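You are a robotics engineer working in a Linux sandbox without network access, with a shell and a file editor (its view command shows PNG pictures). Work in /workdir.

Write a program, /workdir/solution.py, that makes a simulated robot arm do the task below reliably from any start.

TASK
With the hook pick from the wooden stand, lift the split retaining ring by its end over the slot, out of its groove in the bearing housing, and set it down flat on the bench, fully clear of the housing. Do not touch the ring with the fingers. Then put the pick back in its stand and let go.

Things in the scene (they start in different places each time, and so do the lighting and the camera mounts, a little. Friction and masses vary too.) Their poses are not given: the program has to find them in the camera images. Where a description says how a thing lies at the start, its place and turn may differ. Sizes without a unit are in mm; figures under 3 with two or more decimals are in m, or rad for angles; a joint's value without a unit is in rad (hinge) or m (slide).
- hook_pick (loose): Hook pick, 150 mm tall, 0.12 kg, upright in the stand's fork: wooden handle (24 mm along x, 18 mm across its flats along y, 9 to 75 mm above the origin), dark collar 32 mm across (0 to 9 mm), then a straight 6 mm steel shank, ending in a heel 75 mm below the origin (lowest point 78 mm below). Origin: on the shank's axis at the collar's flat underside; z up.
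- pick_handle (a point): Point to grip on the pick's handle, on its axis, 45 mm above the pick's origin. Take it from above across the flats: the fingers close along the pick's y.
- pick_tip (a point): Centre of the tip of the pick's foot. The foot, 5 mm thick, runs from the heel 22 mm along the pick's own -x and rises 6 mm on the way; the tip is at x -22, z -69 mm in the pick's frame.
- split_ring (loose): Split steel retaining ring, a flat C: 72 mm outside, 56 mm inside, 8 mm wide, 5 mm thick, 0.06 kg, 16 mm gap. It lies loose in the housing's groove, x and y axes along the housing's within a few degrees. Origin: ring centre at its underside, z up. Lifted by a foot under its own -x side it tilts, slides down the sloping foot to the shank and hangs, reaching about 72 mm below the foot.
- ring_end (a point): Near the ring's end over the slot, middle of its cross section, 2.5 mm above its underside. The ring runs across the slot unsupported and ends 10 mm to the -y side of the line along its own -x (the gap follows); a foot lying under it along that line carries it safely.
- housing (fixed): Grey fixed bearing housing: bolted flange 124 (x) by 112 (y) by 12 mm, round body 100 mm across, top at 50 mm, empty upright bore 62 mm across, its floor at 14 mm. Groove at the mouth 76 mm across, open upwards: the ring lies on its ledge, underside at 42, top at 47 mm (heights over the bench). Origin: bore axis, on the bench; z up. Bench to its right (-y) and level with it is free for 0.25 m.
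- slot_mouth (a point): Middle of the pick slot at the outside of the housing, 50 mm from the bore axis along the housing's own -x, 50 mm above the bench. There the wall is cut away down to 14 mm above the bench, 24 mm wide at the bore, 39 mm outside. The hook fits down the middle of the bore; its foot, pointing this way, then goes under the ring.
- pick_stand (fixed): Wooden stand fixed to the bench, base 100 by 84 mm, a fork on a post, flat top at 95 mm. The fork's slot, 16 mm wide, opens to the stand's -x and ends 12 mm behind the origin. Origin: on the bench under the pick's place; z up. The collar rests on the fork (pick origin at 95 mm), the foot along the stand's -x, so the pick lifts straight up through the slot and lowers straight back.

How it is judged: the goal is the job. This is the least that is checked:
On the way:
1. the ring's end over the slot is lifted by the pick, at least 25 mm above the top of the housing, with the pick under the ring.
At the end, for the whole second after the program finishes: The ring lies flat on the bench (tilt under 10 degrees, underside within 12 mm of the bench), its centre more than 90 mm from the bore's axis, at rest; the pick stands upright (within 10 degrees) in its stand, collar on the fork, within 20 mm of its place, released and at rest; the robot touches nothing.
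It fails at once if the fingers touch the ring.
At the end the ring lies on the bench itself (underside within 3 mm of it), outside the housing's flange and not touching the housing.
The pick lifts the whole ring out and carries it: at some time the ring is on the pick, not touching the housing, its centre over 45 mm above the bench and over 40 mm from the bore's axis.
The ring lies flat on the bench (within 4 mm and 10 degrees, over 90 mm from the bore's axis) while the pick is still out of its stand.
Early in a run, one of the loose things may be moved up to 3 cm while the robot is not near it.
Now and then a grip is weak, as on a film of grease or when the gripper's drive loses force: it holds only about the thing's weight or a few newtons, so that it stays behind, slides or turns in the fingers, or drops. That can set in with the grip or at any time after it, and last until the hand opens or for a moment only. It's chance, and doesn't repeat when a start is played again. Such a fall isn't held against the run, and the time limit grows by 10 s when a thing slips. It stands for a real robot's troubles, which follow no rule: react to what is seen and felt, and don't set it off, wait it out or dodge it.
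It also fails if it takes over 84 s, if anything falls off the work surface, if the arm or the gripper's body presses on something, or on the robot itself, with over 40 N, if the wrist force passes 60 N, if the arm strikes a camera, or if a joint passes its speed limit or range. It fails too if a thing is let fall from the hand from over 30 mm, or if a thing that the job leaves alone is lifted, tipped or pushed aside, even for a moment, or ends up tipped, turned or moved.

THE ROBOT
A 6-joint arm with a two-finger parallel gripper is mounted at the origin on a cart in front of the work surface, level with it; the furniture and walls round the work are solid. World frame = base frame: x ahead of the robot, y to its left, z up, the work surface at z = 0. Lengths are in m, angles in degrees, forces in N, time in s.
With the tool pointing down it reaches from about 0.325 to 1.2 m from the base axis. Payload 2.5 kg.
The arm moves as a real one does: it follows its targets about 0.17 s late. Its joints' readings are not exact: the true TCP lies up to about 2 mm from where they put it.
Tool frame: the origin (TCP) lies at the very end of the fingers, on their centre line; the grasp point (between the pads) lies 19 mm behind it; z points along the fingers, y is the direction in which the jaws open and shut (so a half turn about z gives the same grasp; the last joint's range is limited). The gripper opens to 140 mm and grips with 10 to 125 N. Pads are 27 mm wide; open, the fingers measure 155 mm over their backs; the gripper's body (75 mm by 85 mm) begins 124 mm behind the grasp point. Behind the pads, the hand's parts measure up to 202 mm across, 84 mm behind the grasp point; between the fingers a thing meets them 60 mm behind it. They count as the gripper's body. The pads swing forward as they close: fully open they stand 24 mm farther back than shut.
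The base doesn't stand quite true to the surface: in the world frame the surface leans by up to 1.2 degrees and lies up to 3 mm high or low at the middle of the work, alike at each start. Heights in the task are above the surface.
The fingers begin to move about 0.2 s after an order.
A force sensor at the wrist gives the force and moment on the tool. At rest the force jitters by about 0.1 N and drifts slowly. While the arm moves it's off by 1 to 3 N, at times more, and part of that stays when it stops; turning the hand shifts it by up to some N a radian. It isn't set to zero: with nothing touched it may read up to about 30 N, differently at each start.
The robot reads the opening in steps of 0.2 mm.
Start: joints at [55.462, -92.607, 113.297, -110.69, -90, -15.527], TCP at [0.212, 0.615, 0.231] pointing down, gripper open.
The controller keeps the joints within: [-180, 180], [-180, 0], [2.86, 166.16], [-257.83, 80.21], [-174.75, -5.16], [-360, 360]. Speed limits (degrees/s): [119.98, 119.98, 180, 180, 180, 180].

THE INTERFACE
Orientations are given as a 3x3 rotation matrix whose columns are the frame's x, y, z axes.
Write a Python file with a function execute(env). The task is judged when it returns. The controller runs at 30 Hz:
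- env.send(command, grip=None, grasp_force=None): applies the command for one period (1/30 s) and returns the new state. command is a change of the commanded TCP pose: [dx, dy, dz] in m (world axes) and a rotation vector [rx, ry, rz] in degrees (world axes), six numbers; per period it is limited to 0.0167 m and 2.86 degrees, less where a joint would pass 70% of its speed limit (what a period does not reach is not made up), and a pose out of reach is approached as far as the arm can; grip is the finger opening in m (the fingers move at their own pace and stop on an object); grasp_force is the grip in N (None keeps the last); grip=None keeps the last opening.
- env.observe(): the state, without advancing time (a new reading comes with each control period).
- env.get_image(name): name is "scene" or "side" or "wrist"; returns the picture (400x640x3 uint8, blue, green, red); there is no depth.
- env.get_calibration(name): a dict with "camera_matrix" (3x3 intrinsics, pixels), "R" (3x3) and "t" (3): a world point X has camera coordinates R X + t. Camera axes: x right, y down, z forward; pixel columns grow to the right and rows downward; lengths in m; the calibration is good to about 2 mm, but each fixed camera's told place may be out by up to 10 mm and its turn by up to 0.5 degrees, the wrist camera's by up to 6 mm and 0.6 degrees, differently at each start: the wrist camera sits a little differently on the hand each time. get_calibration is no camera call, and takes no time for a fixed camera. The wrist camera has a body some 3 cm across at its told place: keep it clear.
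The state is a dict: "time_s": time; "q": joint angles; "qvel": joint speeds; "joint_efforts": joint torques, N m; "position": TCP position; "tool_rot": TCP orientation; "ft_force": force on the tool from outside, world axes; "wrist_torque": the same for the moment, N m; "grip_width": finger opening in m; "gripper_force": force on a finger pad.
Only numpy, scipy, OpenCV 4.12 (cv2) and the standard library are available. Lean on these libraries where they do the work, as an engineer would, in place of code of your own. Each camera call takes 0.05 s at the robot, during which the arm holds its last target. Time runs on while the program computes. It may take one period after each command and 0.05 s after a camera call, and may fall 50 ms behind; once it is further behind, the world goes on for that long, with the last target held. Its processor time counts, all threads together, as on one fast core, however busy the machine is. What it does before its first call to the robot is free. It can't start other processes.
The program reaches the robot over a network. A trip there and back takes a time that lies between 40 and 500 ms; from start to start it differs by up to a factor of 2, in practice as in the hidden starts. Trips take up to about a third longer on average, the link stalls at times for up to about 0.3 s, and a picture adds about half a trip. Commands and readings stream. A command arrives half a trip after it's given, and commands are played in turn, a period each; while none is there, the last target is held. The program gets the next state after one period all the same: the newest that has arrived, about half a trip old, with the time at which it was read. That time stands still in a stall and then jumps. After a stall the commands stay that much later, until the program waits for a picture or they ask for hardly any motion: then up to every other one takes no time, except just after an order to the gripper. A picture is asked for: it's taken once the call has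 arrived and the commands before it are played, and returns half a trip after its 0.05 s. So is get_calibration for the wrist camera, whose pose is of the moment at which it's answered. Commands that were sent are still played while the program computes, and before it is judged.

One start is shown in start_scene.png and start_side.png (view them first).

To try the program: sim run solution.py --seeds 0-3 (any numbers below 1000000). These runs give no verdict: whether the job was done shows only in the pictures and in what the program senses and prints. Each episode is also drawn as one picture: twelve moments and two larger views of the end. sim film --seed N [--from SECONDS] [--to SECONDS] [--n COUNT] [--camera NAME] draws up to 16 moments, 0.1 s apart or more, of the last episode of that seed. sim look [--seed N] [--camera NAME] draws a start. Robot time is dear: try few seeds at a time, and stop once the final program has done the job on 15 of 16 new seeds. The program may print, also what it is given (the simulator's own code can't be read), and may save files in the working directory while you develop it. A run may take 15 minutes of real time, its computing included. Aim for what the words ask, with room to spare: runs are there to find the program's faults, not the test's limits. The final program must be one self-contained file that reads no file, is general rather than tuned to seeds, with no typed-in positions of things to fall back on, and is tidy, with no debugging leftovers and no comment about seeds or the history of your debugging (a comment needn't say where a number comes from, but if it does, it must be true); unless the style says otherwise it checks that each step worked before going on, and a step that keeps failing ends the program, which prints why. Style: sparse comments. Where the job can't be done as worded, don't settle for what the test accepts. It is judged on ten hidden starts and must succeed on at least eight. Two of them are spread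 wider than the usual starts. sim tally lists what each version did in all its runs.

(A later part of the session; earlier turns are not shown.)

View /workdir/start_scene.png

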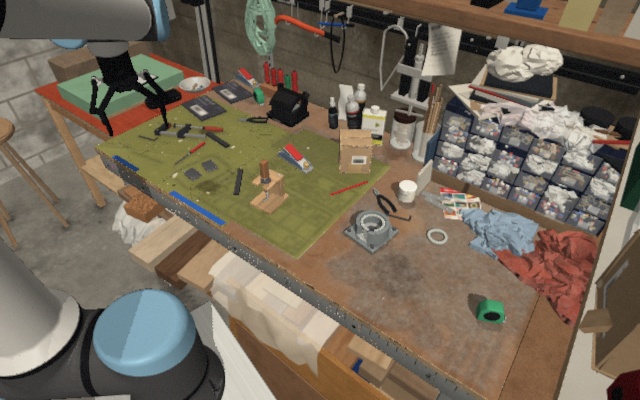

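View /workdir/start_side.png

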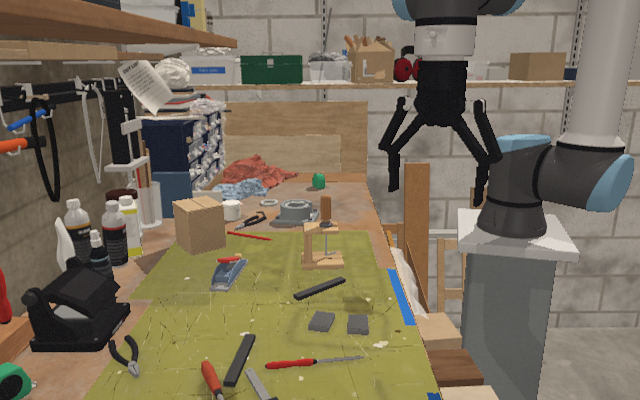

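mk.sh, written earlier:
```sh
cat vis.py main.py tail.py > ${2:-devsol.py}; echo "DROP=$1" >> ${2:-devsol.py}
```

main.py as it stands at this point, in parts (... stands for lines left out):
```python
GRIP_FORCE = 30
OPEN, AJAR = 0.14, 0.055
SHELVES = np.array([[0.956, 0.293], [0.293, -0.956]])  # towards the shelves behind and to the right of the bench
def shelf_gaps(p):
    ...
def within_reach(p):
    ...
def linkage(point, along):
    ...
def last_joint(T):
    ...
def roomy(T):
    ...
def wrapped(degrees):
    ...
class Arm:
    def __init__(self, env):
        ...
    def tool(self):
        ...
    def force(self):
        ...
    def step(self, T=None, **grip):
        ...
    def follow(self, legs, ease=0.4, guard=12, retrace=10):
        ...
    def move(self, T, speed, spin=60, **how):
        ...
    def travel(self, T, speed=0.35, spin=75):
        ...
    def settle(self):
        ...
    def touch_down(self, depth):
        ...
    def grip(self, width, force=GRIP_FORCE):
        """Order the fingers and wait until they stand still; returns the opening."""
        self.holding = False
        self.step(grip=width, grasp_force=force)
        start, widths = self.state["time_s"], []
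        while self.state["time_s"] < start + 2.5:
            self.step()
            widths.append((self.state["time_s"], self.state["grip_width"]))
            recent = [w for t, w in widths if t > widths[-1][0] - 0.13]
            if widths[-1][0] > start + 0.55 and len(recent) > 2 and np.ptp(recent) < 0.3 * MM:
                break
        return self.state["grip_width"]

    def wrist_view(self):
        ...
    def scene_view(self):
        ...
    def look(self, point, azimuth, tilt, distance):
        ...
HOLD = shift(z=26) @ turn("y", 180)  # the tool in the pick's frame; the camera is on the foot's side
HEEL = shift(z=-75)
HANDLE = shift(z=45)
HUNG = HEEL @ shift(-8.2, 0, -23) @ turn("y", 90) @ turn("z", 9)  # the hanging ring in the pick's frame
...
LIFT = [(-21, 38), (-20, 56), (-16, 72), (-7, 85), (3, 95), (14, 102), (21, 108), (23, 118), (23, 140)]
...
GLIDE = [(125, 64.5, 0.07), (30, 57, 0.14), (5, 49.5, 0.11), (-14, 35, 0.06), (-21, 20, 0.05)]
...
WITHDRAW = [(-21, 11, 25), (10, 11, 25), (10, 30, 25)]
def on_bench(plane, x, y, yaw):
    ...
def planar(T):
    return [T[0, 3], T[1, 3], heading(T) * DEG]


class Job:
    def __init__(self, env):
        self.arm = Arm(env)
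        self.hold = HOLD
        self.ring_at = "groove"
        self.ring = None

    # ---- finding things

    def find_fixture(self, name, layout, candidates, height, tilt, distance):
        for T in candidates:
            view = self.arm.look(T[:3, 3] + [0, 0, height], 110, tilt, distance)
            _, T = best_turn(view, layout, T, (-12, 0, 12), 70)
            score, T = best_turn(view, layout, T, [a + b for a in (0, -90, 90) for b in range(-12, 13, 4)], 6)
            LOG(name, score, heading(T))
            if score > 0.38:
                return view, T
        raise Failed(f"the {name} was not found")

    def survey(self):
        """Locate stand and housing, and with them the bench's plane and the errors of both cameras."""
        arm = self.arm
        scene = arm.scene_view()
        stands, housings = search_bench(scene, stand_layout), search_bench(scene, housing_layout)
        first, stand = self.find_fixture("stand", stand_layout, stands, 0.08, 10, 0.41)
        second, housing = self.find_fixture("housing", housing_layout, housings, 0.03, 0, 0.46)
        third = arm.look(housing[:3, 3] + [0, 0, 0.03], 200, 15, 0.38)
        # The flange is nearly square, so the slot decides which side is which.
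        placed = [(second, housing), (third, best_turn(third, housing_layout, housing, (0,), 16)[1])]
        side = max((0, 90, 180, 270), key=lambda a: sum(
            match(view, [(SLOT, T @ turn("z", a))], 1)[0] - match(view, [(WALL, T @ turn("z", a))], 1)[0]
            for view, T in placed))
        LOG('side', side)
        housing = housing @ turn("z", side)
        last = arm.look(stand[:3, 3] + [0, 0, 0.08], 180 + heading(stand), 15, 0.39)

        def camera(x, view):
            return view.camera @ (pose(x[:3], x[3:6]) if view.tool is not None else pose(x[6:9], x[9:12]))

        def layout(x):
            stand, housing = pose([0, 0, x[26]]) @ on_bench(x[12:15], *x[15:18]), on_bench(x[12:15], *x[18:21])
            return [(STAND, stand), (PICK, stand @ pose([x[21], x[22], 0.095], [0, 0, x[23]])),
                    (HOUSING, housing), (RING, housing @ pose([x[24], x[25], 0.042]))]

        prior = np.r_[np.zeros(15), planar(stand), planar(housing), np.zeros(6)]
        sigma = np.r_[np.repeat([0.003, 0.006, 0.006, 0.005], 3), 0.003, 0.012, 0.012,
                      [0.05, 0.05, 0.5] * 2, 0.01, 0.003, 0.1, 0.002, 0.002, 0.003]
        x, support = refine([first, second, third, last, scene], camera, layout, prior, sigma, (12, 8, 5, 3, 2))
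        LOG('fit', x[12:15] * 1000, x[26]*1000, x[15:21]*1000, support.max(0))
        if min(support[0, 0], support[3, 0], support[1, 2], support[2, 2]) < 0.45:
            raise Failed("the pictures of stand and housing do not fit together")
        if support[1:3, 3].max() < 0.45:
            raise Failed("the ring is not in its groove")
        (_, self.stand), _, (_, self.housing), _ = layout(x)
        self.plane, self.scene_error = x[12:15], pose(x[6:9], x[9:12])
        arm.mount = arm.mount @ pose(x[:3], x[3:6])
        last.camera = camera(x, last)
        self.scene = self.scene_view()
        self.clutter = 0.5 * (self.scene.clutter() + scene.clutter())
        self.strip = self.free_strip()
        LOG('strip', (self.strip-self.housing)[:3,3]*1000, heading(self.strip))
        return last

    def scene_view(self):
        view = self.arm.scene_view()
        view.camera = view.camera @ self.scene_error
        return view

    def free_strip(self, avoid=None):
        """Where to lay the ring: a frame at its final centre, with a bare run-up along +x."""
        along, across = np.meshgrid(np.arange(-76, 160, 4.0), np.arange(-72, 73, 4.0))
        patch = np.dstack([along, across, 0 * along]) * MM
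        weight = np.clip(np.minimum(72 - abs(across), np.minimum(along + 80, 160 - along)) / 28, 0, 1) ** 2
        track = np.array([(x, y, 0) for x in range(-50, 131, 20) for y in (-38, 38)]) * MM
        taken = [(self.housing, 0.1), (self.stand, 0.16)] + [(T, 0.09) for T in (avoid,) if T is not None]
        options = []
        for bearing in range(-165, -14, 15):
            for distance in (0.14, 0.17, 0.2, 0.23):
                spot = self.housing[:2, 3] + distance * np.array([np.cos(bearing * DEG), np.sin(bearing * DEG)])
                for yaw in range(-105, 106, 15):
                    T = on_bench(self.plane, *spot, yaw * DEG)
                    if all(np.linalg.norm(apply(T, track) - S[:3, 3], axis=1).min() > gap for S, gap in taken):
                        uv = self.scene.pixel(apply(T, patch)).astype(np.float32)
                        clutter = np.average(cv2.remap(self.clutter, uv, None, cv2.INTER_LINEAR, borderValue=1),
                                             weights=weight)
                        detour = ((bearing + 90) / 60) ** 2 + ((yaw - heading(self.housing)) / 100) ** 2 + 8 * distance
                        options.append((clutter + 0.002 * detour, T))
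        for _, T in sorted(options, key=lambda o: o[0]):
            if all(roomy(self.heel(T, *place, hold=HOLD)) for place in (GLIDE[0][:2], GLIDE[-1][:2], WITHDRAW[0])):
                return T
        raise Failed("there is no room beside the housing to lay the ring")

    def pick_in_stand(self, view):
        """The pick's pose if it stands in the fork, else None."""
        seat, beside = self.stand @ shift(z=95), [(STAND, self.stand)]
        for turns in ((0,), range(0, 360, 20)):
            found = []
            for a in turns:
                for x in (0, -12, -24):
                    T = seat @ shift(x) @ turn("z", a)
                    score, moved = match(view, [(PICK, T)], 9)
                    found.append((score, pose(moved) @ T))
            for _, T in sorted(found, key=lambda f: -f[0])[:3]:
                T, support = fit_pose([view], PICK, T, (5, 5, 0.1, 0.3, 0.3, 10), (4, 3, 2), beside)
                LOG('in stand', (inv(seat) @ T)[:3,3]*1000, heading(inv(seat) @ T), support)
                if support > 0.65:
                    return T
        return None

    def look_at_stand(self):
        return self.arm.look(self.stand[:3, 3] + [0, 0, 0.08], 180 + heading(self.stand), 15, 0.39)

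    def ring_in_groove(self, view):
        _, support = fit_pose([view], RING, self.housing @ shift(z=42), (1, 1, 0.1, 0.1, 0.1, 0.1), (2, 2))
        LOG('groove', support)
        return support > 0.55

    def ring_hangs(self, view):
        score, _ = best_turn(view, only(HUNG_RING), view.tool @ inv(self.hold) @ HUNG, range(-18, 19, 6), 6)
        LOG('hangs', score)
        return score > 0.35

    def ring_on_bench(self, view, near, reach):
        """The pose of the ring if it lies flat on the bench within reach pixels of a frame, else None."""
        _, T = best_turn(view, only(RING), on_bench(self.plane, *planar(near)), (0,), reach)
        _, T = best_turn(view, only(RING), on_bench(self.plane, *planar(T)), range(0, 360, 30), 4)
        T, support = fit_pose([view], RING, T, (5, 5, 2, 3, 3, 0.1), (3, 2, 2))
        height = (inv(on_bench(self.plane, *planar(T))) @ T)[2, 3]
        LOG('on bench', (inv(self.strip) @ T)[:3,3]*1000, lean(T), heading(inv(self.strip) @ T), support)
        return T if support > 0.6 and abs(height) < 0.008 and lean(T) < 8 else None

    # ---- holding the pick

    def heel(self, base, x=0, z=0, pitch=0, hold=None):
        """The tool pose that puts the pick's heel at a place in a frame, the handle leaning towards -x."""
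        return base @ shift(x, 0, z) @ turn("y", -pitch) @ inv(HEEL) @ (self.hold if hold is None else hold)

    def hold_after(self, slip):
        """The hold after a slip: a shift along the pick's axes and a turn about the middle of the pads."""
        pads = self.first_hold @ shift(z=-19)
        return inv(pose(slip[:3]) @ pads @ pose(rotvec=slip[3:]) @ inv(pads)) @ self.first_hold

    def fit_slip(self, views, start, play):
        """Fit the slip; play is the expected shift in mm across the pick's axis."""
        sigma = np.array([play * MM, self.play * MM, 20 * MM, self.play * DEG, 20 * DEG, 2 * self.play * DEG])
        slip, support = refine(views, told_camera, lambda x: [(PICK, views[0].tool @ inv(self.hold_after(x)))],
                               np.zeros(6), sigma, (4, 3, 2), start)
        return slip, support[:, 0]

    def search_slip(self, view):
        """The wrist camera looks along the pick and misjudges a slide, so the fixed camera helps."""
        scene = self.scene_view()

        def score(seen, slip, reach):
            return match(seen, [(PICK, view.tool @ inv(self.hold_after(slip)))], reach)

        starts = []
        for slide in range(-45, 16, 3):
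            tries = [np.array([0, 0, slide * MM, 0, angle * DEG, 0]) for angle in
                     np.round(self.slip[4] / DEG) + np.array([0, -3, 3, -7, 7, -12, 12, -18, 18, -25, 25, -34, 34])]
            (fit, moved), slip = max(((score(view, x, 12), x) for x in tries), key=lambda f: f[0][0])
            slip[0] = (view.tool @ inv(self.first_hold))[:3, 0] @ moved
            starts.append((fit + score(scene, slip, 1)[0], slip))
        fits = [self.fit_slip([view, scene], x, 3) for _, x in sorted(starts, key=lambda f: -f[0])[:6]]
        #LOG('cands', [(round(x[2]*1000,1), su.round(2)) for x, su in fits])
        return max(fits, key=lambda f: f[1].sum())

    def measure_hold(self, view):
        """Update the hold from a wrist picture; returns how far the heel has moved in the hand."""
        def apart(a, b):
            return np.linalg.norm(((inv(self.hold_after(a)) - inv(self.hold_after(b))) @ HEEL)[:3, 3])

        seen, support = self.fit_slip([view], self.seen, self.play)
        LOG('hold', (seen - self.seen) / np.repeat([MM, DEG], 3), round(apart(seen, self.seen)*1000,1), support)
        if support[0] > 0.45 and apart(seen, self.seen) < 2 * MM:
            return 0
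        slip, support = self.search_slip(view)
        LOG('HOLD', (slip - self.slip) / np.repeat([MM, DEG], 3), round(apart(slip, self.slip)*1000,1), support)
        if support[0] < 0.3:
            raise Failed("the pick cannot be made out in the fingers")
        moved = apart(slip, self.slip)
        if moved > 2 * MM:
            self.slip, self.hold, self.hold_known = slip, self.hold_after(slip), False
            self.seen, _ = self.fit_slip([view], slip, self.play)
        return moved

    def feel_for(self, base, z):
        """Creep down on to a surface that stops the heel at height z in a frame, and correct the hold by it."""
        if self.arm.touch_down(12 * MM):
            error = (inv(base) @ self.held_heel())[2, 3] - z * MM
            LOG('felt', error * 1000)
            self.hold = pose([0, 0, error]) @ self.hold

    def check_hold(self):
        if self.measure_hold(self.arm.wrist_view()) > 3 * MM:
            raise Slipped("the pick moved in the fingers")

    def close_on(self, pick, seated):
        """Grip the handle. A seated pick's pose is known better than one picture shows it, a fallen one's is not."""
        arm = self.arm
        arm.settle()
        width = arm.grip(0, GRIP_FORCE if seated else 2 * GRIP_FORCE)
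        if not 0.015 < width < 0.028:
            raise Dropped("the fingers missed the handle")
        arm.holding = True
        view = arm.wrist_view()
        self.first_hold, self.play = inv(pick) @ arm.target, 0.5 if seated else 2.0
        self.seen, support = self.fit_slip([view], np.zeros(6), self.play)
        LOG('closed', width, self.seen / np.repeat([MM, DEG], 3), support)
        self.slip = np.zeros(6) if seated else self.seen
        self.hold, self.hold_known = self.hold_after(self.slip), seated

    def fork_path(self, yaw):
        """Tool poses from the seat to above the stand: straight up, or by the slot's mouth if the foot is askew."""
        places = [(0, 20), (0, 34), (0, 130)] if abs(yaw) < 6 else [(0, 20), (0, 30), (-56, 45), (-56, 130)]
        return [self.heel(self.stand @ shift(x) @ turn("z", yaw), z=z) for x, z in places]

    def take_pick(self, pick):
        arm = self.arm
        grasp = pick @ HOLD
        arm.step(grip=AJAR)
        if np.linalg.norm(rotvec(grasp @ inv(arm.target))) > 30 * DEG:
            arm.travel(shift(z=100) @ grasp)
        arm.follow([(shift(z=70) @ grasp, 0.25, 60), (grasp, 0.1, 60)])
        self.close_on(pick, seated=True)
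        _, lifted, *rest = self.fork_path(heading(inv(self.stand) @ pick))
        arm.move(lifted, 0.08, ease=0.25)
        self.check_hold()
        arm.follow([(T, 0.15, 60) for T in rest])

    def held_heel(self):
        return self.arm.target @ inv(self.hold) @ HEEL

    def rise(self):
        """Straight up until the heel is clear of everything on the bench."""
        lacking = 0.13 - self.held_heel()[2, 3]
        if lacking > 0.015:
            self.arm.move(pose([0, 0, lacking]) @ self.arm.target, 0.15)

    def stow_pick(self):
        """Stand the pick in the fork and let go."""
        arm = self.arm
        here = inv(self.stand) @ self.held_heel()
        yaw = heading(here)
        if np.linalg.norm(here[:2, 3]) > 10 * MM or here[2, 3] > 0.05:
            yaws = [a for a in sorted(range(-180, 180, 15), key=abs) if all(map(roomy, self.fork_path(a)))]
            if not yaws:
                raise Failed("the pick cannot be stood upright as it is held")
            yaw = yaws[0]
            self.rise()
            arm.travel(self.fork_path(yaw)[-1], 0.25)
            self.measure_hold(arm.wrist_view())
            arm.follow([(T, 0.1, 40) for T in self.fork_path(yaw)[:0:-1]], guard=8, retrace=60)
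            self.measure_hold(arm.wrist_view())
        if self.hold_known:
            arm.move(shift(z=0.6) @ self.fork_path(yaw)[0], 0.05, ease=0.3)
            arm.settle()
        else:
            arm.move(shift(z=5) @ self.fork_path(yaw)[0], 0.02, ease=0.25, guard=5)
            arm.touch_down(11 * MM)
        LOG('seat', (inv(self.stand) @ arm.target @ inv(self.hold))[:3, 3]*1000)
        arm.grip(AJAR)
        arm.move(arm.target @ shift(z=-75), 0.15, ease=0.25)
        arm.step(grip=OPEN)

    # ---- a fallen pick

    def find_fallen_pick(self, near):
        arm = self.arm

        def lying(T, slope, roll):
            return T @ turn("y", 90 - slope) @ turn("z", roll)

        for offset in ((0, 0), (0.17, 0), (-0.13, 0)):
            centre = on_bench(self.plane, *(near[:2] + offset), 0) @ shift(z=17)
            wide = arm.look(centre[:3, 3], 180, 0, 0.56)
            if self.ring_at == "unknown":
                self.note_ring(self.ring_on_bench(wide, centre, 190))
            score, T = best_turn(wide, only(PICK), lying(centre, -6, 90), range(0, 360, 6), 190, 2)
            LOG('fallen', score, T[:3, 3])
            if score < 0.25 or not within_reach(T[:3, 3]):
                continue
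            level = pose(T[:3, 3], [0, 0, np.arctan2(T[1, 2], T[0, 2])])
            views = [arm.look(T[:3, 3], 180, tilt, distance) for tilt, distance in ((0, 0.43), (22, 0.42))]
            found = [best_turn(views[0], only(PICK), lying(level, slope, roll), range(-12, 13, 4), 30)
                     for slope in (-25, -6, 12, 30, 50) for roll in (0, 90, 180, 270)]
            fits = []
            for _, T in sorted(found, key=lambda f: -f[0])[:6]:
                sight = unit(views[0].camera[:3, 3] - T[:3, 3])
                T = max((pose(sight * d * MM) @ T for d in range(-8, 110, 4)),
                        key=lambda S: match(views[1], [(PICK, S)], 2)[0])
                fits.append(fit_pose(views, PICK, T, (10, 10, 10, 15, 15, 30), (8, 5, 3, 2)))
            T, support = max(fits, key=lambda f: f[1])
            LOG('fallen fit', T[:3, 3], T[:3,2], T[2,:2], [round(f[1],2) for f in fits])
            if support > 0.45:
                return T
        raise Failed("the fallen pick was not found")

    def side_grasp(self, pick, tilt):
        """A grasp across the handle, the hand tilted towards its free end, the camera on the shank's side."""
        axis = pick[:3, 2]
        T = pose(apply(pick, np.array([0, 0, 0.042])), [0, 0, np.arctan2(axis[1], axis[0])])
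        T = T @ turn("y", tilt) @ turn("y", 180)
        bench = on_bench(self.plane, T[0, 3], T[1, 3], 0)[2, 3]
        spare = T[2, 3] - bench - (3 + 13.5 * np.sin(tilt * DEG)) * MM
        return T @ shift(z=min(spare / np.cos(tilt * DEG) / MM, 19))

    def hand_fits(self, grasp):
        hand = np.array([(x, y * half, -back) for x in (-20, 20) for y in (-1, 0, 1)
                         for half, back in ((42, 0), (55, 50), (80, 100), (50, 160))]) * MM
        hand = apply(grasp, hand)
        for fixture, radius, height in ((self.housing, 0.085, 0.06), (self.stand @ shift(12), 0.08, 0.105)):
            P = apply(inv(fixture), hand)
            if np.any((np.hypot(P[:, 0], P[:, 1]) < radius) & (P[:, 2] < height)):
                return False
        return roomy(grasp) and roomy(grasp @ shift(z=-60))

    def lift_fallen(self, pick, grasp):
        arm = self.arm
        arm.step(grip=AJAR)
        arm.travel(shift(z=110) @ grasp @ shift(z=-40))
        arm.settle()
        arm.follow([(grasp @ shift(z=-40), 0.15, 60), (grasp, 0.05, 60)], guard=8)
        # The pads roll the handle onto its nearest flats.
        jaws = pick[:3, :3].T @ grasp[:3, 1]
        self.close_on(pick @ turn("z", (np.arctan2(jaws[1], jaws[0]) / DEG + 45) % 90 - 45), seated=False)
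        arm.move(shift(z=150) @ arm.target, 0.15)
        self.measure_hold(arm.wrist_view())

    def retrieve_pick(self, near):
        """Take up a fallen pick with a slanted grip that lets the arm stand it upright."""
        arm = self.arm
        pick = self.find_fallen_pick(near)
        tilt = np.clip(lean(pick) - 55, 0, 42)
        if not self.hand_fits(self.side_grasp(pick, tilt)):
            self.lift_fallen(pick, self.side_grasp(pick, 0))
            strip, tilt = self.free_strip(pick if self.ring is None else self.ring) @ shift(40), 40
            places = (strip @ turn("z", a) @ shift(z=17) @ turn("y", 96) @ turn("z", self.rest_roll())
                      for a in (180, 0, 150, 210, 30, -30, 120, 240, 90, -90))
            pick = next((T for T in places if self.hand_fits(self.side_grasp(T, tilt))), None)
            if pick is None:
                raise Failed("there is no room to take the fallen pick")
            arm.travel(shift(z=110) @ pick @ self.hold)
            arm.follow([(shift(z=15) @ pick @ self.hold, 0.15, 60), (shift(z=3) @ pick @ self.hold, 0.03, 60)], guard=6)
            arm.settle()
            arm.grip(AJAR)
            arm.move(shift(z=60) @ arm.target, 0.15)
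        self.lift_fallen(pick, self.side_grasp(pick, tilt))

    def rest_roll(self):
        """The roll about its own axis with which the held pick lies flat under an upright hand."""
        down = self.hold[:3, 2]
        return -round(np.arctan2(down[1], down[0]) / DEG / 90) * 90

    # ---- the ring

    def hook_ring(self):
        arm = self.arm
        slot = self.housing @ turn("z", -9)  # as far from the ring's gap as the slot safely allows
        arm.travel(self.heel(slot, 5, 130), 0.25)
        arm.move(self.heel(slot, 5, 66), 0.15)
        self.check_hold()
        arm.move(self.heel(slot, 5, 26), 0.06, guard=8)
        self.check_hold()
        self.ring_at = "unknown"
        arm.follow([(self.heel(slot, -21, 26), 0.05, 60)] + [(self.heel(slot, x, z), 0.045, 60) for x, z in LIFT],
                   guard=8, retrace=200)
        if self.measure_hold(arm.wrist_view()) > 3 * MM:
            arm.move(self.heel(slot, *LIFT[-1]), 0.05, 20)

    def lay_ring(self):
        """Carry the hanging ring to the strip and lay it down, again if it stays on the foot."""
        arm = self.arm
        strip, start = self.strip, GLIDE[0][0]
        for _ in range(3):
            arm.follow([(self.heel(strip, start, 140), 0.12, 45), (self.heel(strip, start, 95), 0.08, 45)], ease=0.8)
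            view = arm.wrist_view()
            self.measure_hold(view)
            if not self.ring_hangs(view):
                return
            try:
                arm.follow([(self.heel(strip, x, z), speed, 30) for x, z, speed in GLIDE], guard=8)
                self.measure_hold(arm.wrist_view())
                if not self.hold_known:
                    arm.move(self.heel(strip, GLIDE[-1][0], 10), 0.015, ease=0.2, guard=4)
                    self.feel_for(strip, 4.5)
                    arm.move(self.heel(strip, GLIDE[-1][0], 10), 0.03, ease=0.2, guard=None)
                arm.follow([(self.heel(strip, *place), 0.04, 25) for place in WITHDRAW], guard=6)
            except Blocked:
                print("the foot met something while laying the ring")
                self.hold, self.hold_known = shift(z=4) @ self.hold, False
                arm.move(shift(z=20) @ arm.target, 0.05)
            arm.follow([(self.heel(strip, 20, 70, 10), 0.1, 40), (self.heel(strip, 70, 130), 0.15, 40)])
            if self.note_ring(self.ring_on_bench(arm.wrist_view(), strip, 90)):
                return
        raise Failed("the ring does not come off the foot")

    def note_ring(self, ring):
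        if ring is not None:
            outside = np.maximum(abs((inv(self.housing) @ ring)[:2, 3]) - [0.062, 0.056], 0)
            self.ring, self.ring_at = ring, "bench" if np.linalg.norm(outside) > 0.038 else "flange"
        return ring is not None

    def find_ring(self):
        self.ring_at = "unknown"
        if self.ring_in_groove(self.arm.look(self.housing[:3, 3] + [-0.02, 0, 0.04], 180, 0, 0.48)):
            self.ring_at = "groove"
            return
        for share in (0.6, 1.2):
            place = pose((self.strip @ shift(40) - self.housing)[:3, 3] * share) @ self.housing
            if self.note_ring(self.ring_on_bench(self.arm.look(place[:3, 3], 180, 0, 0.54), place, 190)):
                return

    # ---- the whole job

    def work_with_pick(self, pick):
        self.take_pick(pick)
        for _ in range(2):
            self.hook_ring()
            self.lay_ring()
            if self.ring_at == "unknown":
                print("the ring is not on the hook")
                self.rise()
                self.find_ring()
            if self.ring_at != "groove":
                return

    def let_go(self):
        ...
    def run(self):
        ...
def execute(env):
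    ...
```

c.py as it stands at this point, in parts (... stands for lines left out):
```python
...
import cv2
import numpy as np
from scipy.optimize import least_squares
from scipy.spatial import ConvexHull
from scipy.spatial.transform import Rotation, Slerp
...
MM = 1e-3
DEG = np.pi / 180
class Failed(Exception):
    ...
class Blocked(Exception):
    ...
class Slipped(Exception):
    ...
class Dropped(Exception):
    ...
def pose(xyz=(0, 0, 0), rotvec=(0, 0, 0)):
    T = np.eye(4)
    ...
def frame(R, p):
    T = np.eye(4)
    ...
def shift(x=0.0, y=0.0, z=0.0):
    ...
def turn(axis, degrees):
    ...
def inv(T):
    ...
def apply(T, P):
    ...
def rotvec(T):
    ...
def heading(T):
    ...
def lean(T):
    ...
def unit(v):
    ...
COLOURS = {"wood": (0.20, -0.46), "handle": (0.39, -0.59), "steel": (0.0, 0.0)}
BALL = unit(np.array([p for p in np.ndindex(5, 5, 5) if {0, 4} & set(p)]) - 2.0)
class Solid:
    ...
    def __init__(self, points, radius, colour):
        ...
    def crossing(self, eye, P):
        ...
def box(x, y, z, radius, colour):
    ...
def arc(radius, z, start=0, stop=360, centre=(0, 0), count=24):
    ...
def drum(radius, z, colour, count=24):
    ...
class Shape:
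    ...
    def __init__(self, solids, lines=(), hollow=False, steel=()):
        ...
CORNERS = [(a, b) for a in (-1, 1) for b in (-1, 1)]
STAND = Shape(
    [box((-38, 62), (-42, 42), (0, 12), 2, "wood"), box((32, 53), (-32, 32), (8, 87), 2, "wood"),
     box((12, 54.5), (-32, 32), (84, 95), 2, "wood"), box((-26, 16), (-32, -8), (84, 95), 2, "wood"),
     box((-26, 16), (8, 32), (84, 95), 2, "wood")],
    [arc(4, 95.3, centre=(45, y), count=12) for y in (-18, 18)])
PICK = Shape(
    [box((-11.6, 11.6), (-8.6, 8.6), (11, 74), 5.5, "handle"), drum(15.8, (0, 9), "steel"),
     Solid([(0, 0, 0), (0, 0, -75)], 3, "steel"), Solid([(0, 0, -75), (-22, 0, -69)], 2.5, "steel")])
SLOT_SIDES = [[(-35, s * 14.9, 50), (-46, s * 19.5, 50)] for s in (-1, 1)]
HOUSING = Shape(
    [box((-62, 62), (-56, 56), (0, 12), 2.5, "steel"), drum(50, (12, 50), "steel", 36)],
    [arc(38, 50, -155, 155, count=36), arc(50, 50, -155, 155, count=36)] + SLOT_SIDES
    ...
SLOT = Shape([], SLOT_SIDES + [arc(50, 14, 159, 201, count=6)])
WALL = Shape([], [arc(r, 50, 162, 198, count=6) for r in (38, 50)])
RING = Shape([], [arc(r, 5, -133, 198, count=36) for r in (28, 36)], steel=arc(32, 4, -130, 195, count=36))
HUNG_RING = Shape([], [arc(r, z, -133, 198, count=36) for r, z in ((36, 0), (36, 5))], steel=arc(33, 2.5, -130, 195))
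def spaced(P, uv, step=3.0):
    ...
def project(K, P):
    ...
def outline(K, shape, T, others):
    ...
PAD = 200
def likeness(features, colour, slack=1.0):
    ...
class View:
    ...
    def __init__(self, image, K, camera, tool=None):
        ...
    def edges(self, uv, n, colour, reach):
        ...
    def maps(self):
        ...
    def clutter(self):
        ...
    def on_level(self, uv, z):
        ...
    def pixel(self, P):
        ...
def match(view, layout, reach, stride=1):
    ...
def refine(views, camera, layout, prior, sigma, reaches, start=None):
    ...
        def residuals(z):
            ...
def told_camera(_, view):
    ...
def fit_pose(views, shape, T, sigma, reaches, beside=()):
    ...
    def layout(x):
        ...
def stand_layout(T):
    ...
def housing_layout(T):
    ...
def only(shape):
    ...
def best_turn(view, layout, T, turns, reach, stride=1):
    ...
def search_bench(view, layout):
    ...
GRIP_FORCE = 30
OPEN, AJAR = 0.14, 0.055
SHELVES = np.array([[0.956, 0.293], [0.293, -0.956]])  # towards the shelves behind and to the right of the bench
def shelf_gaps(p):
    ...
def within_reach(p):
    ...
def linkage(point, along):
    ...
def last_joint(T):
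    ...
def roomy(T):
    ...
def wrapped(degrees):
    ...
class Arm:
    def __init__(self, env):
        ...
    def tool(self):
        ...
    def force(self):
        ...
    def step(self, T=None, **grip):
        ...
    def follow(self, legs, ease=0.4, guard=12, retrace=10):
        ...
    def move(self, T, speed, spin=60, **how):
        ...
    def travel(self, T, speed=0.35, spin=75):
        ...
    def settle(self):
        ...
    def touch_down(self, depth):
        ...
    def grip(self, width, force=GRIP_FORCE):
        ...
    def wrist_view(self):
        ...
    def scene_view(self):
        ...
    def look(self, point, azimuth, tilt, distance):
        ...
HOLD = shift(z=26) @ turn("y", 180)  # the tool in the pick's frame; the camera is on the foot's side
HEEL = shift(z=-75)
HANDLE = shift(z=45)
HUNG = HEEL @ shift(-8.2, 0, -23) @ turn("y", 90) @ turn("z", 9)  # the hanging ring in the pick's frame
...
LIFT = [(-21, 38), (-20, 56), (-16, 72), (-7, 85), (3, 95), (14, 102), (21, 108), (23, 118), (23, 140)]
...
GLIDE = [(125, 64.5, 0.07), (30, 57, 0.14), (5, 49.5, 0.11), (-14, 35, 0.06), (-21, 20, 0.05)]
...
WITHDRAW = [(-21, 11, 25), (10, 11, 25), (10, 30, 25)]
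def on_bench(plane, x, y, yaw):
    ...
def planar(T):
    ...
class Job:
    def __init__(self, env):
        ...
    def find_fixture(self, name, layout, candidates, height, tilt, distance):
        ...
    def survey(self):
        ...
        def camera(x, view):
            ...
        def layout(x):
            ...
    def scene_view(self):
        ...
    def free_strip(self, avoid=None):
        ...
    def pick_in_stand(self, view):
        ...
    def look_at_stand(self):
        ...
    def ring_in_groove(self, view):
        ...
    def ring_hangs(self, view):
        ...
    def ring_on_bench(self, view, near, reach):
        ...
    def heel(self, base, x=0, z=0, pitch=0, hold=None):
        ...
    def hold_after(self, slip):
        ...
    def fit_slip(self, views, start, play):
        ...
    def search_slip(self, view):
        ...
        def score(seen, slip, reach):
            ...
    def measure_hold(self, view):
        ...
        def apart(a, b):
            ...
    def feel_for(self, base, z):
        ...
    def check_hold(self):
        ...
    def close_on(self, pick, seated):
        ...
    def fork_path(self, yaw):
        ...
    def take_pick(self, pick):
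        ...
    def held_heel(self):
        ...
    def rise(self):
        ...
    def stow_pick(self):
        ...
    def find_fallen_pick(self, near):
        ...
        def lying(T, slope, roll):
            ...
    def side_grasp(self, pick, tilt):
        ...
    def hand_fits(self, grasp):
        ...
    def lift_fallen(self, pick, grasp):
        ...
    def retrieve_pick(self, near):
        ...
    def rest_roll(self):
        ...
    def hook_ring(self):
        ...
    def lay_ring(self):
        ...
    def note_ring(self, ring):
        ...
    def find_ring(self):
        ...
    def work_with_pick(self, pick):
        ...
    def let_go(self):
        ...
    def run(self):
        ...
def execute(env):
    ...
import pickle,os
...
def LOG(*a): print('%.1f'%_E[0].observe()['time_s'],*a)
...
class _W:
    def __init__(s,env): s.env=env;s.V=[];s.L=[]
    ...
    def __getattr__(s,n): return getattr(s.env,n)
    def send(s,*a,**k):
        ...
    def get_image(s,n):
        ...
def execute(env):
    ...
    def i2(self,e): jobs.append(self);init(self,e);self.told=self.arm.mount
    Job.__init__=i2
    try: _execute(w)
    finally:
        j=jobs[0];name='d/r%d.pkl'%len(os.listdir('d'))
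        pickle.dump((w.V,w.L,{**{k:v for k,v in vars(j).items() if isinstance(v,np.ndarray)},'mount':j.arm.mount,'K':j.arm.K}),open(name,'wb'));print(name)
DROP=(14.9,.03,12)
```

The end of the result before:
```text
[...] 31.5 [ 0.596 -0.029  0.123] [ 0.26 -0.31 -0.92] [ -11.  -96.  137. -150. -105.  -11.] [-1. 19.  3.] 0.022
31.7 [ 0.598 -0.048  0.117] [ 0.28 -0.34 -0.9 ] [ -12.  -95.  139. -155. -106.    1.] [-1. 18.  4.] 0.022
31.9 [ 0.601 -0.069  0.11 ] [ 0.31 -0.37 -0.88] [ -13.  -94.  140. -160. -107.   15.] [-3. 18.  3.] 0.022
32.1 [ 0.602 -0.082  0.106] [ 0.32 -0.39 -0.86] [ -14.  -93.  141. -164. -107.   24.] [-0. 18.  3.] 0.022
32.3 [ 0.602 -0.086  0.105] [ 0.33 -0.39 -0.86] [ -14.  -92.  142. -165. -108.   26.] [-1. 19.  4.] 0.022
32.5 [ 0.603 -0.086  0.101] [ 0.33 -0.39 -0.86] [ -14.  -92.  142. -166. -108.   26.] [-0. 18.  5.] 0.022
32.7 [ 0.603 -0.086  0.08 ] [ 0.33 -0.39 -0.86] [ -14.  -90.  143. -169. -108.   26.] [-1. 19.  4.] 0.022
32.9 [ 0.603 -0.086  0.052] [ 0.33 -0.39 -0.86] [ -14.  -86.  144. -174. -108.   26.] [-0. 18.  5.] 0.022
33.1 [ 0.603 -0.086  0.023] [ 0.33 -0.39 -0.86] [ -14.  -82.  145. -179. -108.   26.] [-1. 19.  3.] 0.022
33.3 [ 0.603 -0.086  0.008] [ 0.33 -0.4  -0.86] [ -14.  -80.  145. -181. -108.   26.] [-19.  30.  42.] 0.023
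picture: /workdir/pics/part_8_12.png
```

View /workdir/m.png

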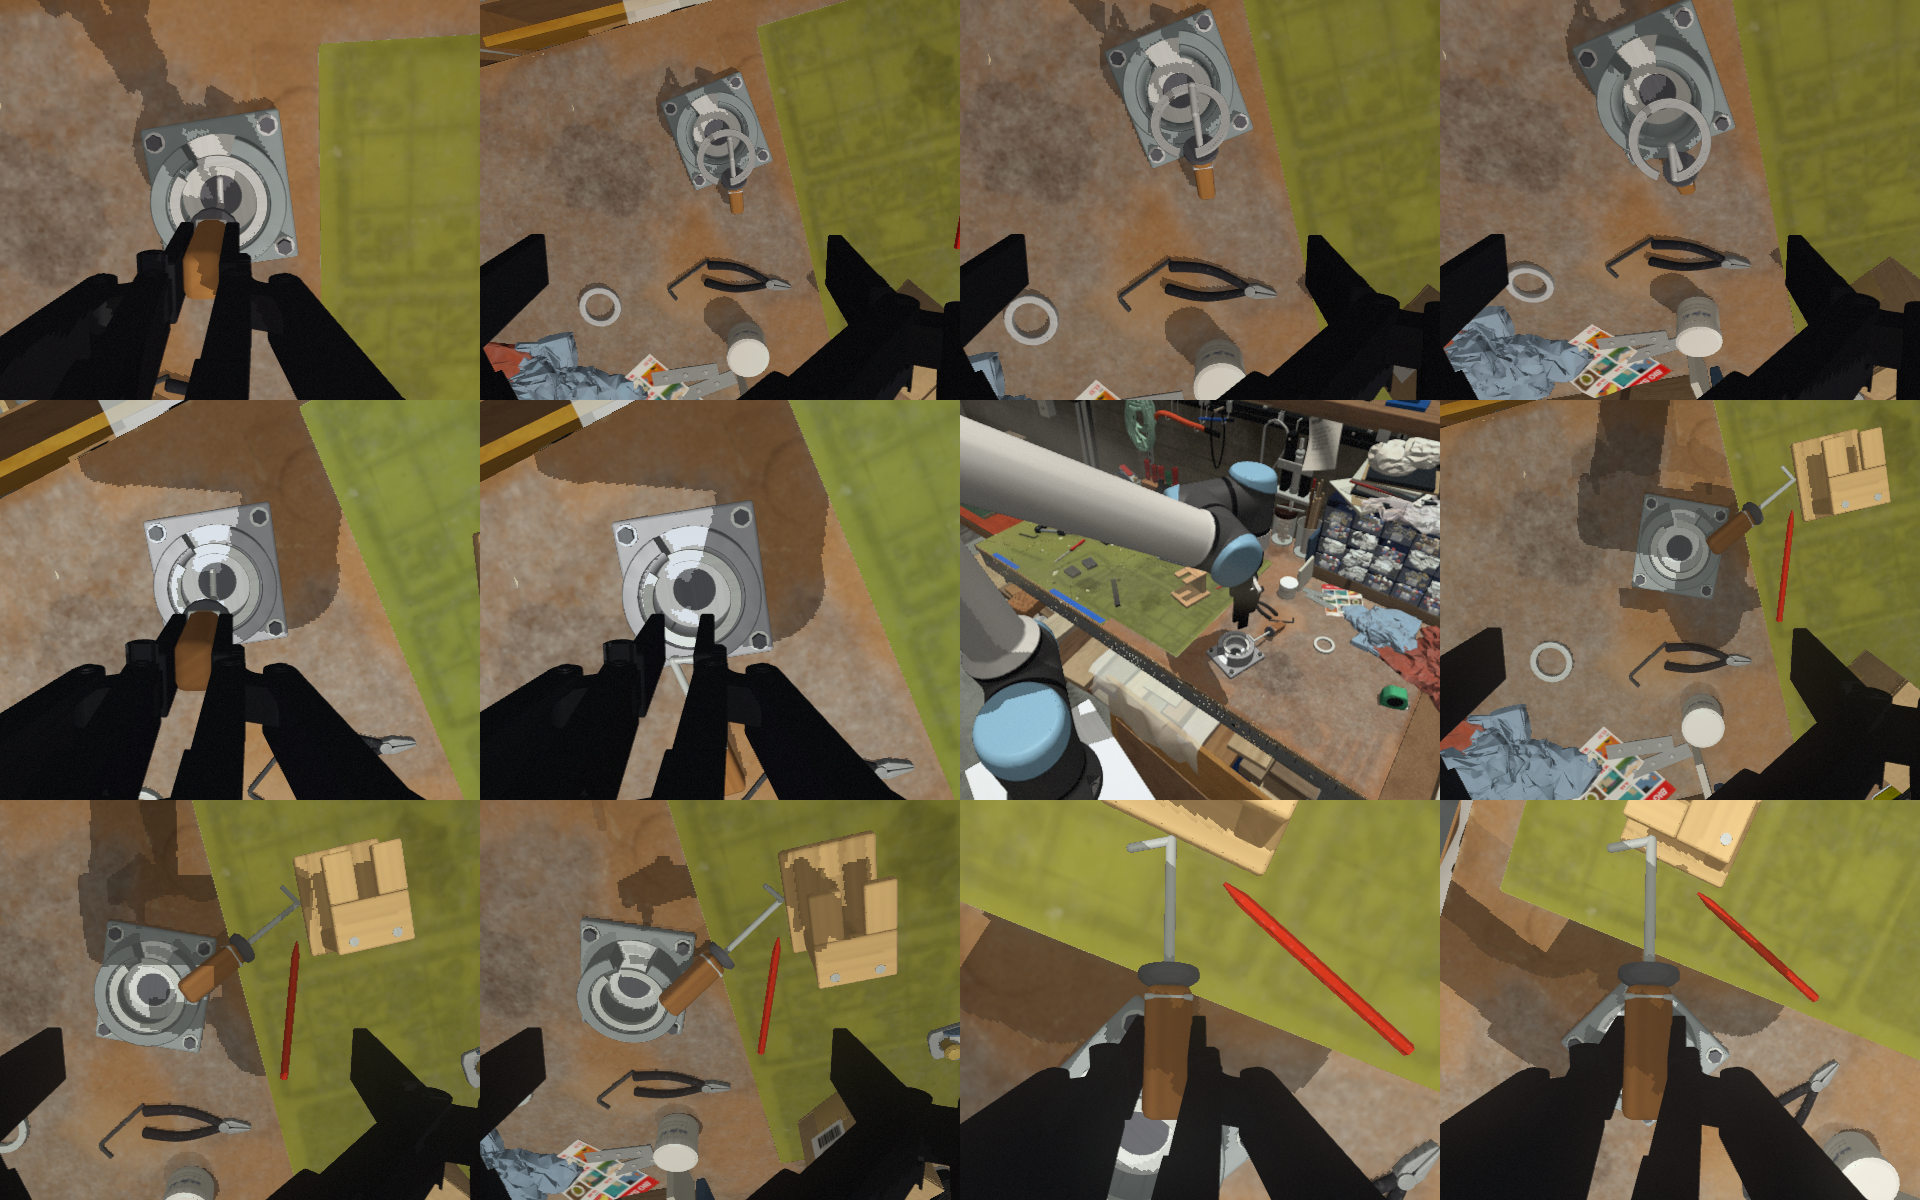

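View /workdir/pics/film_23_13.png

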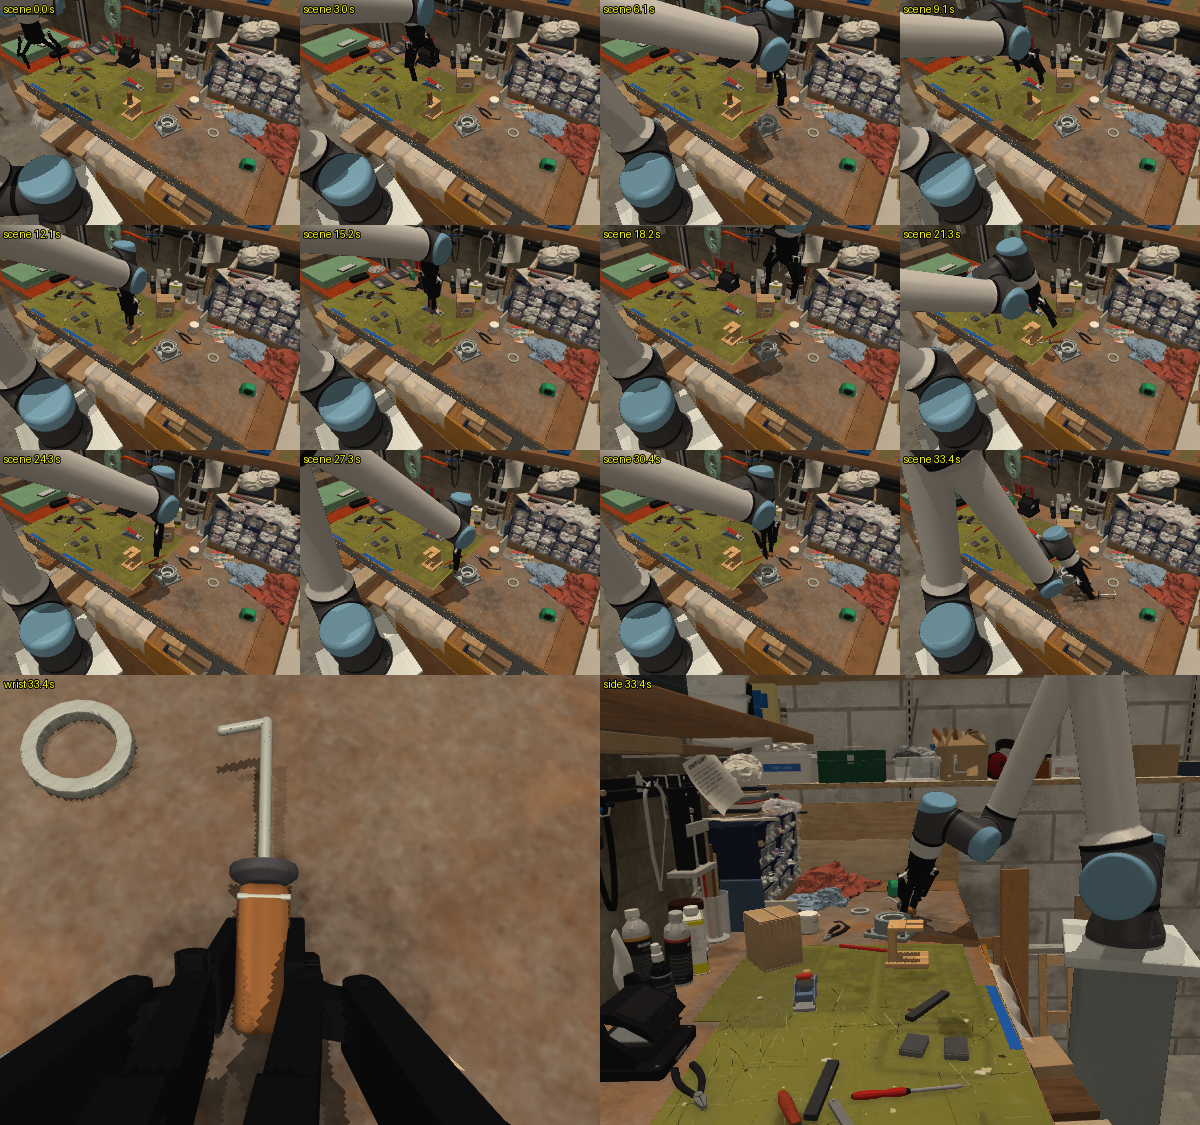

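```bash
cd /workdir; python3 - <<'E'
import pickle,numpy as np
for f in range(2,23):
    V,L,J=pickle.load(open(f'd/r{f}.pkl','rb'));out=[];p=-9
    for s in L:
        if .015<s['grip_width']<.0178 and s['gripper_force']>0:
            g=s['gripper_force']
            if abs(g-p)>2.5: out.append('%.1f:%.0f'%(s['time_s'],g));p=g
    print(f,' '.join(out))
E
```

```text
2 12.2:29 31.6:32
3 12.4:30
4 13.2:29 34.9:32
5 12.1:32
6 12.4:32 16.9:28 16.9:25 23.7:23 24.1:31
7 12.7:31 42.4:34
8 13.1:32 28.4:35 28.5:32 49.0:35 49.1:32 54.8:37 57.0:40 57.2:38 62.2:31 77.2:34 77.5:31
9 12.6:31 27.0:34 27.3:32 46.3:34 46.5:31 66.0:34 66.1:32
10 13.0:32 27.6:34 27.8:32 47.6:34 47.7:32 67.3:34 67.5:32
11 13.0:31
12 12.5:31
13 13.1:32
14 12.7:32 45.9:20 45.9:18 53.2:34
15 11.9:32
16 12.6:32 32.4:35 32.7:32 41.5:35 41.8:32 50.6:35 50.9:32
17 11.9:32
18 12.6:32 13.0:17 20.0:32 20.3:20 20.3:12 20.4:37
19 12.5:31 12.8:18
20 12.0:31
21 12.1:31
22 11.9:31
```

```bash
cd /workdir; python3 - <<'E'
s=open('main.py').read()
def rep(a,b):
    global s
    assert a in s,a
    s=s.replace(a,b)
rep('''            raise Slipped("the pick moved in the fingers")
''','''            raise Slipped("the pick moved in the fingers")
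        if self.arm.state["gripper_force"] < 0.85 * GRIP_FORCE:
            raise Slipped("the grip has lost force")
''')
rep('''        if support[0] < 0.3:
            raise Failed("the pick cannot be made out in the fingers")
''','''        if support[0] < 0.3:
            if self.arm.grip(0) < 0.01:
                raise Dropped("the pick fell from the fingers")
            raise Failed("the pick cannot be made out in the fingers")
''')
rep('''            if widths[-1][0] > start + 0.55 and len(recent) > 2 and np.ptp(recent) < 0.3 * MM:
''','''            begun = abs(recent[-1] - widths[0][1]) > 2 * MM or widths[-1][0] > start + 1.2
            if begun and len(recent) > 2 and np.ptp(recent) < 0.3 * MM:
''')
rep("/ MM, 19))","/ MM, 9))")
rep("for slope in (-25, -6, 12, 30, 50)","for slope in (-42, -25, -6, 12, 30, 50)")
rep("for bearing in range(-165, -14, 15):","for bearing in range(-195, 16, 15):")
rep('''            if self.ring_at == "unknown":
                self.note_ring(self.ring_on_bench(wide, centre, 190))
''','''            if self.ring_at == "unknown" and self.ring is None:
                self.ring = self.ring_on_bench(wide, centre, 190)
''')
rep('''        return T if support > 0.6 and abs(height) < 0.008 and lean(T) < 8 else None''','''        beside_housing = np.linalg.norm((T - self.housing)[:2, 3]) > 0.07
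        return T if support > 0.6 and abs(height) < 0.008 and lean(T) < 8 and beside_housing else None''')
a=s.index("    def find_ring");b=s.index("    # ---- the whole job")
s=s[:a]+'''    def find_ring(self):
        arm = self.arm
        places = [self.ring]
        if self.ring is None:
            if self.ring_in_groove(arm.look(self.housing[:3, 3] + [-0.02, 0, 0.04], 180, 0, 0.5)):
                self.ring_at = "groove"
                return
            places = [pose((self.strip @ shift(40) - self.housing)[:3, 3] * s) @ self.housing for s in (0.6, 1.2)]
        for place in places:
            if self.note_ring(self.ring_on_bench(arm.look(place[:3, 3], 180, 0, 0.54), place, 190)):
                return
        self.ring = None

'''+s[b:]
a=s.index("    def retrieve_pick");b=s.index("    # ---- the ring")
s=s[:a]+'''    def relay_pick(self, avoid):
        """Lay the held pick on free bench, turned so that a slanted hand fits; returns its pose."""
        arm = self.arm
        down = self.hold[:3, 2]
        lying = shift(z=17) @ turn("y", 96) @ turn("z", -90 * round(np.arctan2(down[1], down[0]) / DEG / 90))
        strip = self.free_strip(avoid) @ shift(40)
        places = [strip @ turn("z", a) @ lying for a in (180, 0, 150, 210, 30, -30, 120, 240, 90, -90)]
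        for pick in places:
            tool = pick @ self.hold
            if self.hand_fits(self.side_grasp(pick, 40)) and roomy(tool):
                fingertips = (inv(strip) @ tool)[2, 3] - 13.5 * MM * abs(tool[2, 0])
                tool = pose([0, 0, max(3 * MM, 4 * MM - fingertips)]) @ tool
                arm.travel(shift(z=140) @ tool)
                arm.follow([(shift(z=20) @ tool, 0.15, 60), (tool, 0.025, 60)], guard=6)
                arm.grip(AJAR)
                arm.move(shift(z=60) @ arm.target, 0.15)
                return pick
        raise Failed("there is no room to take the fallen pick")

    def retrieve_pick(self, near):
        """Take up a fallen pick with a slanted grip that lets the arm stand it upright."""
        pick = self.find_fallen_pick(near)
        tilt = np.clip(lean(pick) - 55, 0, 42)
        for grasp in (self.side_grasp(pick, tilt), self.side_grasp(pick, max(tilt - 14, 0))):
            if self.hand_fits(grasp):
                self.lift_fallen(pick, grasp)
                break
        else:
            self.lift_fallen(pick, self.side_grasp(pick, 0))
        if lean(self.hold) < 107 or not self.seat_turns():
            pick = self.relay_pick(pick if self.ring is None else self.ring)
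            self.lift_fallen(pick, self.side_grasp(pick, 40))

'''+s[b:]
rep("yaws = [a for a in sorted(range(-180, 180, 15), key=abs) if all(map(roomy, self.fork_path(a)))]\n            if not yaws:","yaws = self.seat_turns()\n            if not yaws:")
rep('''    def take_pick''','''    def seat_turns(self):
        """The turns in the fork, smallest first, at which the arm can stand the pick as it is held."""
        turns = [a for a in sorted(range(-180, 180, 15), key=abs) if all(map(roomy, self.fork_path(a)))]
        return [0] if lean(self.hold) > 170 and abs(self.hold[1, 1]) > 0.9 else turns

    def take_pick''')
open('main.py','w').write(s)
E
sh mk.sh "(17.3,.019,35)" b.py; sh mk.sh "(14.9,.03,12)" c.py; sh mk.sh "(31.3,.025,15)" e.py
for p in "b 12" "c 13" "e 15"; do set -- $p; sim run $1.py --seeds $2 | cut -c1-190 | grep -v -e " hold " -e " side " -e "stand 0" -e "housing 0"; done
```

```text
seed 12: stopped at 51.73 s: the force at the wrist passed 60 N (51.73 s, 4.4 s of it while the program computed)
  peaks (forces smoothed over 0.04 s; joint_speed as a share of its limit): {'wrist_N': 65.61, 'joint_speed': 0.58}
  printed:
    9.8 fit [  0.42  12.23 -10.14] 1.6265412759782183 [570.97 309.45  42.53 533.77  33.88 -30.48] [1.   0.98 0.94 0.96]
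    10.0 strip [  36.23 -135.23    1.82] 15.003413304090062
    10.1 in stand [ 3.46 -0.91 -0.05] 3.197372156659752 0.9191919191919192
    12.5 closed 0.017404 [-0.03 -0.15 -1.53  0.05  0.02 -0.06] [1.]
    19.6 HOLD [ -2.24   0.04 -10.03  -0.03  18.34   0.01] 40.2 [0.05 0.39]
    20.9 s: the pick fell from the fingers
    23.7 fallen 0.5366207957267761 [0.65 0.02 0.02]
    27.0 fallen fit [0.65 0.02 0.03] [ 0.98  0.11 -0.19] [0.16 0.97] [np.float64(0.71), np.float64(0.71), np.float64(0.7), np.float64(0.71), np.float64(0.67), np.float64(0.71)]
    31.1 closed 0.021068 [ 0.36  0.15 -0.16 -0.14  4.48 -0.1 ] [0.67]
    33.9 HOLD [-0.05  0.47 -3.92 -0.06  0.01  0.06] 4.0 [0.63 0.73]
    44.1 closed 0.02061 [-0.12  0.04  2.53 -0.15  2.74  0.09] [0.56]
    50.7 HOLD [-0.01  1.65  2.35 -0.9  -3.36 -1.13] 6.6 [0.55 0.77]
    d/r23.pkl
seed 12 drawn, picture: /workdir/pics/film_25_12.png
1 run
seed 13: ran (53.45 s, 2.41 s of it while the program computed)
  peaks (forces smoothed over 0.04 s; joint_speed as a share of its limit): {'wrist_N': 11.07, 'joint_speed': 0.42}
  printed:
    9.6 fit [-0.53  8.59 -9.57] 1.0469531389693856 [ 494.28  281.82  221.59  597.42   90.91 -170.88] [1.   0.98 0.92 0.94]
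    9.9 strip [   0.   -170.      1.63] -44.99974488403266
    10.0 in stand [-0.17 -0.08  0.  ] -0.6787418388383016 0.9294889091265084
    12.5 closed 0.017404 [-0.14 -0.19 -1.32 -0.13  0.15  0.01] [1.]
    14.2 HOLD [ -1.43  -0.03 -11.96  -0.09  -0.53  -0.03] 12.0 [0.91 0.73]
    13.4 s: the pick moved in the fingers
    15.7 seat [ 0.06 -0.03 98.28]
    18.5 in stand [ 0.15  0.34 -0.  ] -0.6446751363934026 0.9371170195022432
    21.0 closed 0.017404 [-0.16 -0.25 -1.76  0.02  0.3   0.  ] [1.]
    35.8 hangs 0.5382292866706848
    43.9 on bench [ 0.36 -1.19  1.05] 0.9413562288002459 0.000979978536749366 0.9857325278037836
    49.4 seat [ 0.   -0.01 95.6 ]
    52.1 in stand [-0.29  0.63  0.01] -0.14858790182680195 0.9362741088867188
    done: the ring lies on the bench and the pick is back in its stand
    d/r24.pkl
seed 13 drawn, picture: /workdir/pics/film_26_13.png
1 run
seed 15: ran (74.05 s, 2.62 s of it while the program computed)
  peaks (forces smoothed over 0.04 s; joint_speed as a share of its limit): {'wrist_N': 7.44, 'joint_speed': 0.58}
  printed:
    9.6 fit [ -1.15  11.43 -11.1 ] 1.597096176005233 [ 428.31  287.66  239.73  655.82   11.76 -373.39] [1.   0.97 0.93 0.9 ]
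    9.8 strip [ -44.   -164.21    1.32] -29.99827529910863
    9.8 in stand [2.15 1.83 0.  ] 2.7950135725103276 0.9019607843137255
    12.3 closed 0.017404 [-0.52 -0.58 -2.15 -0.12  0.12 -0.14] [0.68]
    26.6 hangs 0.5315600633621216
    32.1 s: the pick fell from the fingers
    35.0 on bench [ 0.54 -1.07  0.67] 0.898443611752124 0.010729889530537568 0.9670020482873404
    35.2 fallen 0.5795267820358276 [ 0.53 -0.14  0.02]
    38.6 fallen fit [ 0.52 -0.14  0.02] [-0.76  0.64 -0.12] [-0.    0.99] [np.float64(0.86), np.float64(0.69), np.float64(0.62), np.float64(0.87), np.float64(0.86), np.float64(0.79)]
    45.5 closed 0.021068 [ 0.26  0.61 -0.9  -0.38 -1.21  0.36] [0.78]
    57.3 closed 0.020839 [ 0.02  2.01  0.41 -0.74  0.03 -0.02] [0.79]
    66.5 seat [-0.07  0.   93.99]
    70.4 in stand [1.17 1.77 0.01] 0.7332820537711041 0.9292929292929293
    72.7 on bench [ 0.42 -1.28  0.88] 1.1809444984873199 0.013133940260952296 1.0
    done: the ring lies on the bench and the pick is back in its stand
    d/r25.pkl
seed 15 drawn, picture: /workdir/pics/film_27_15.png
1 run
```

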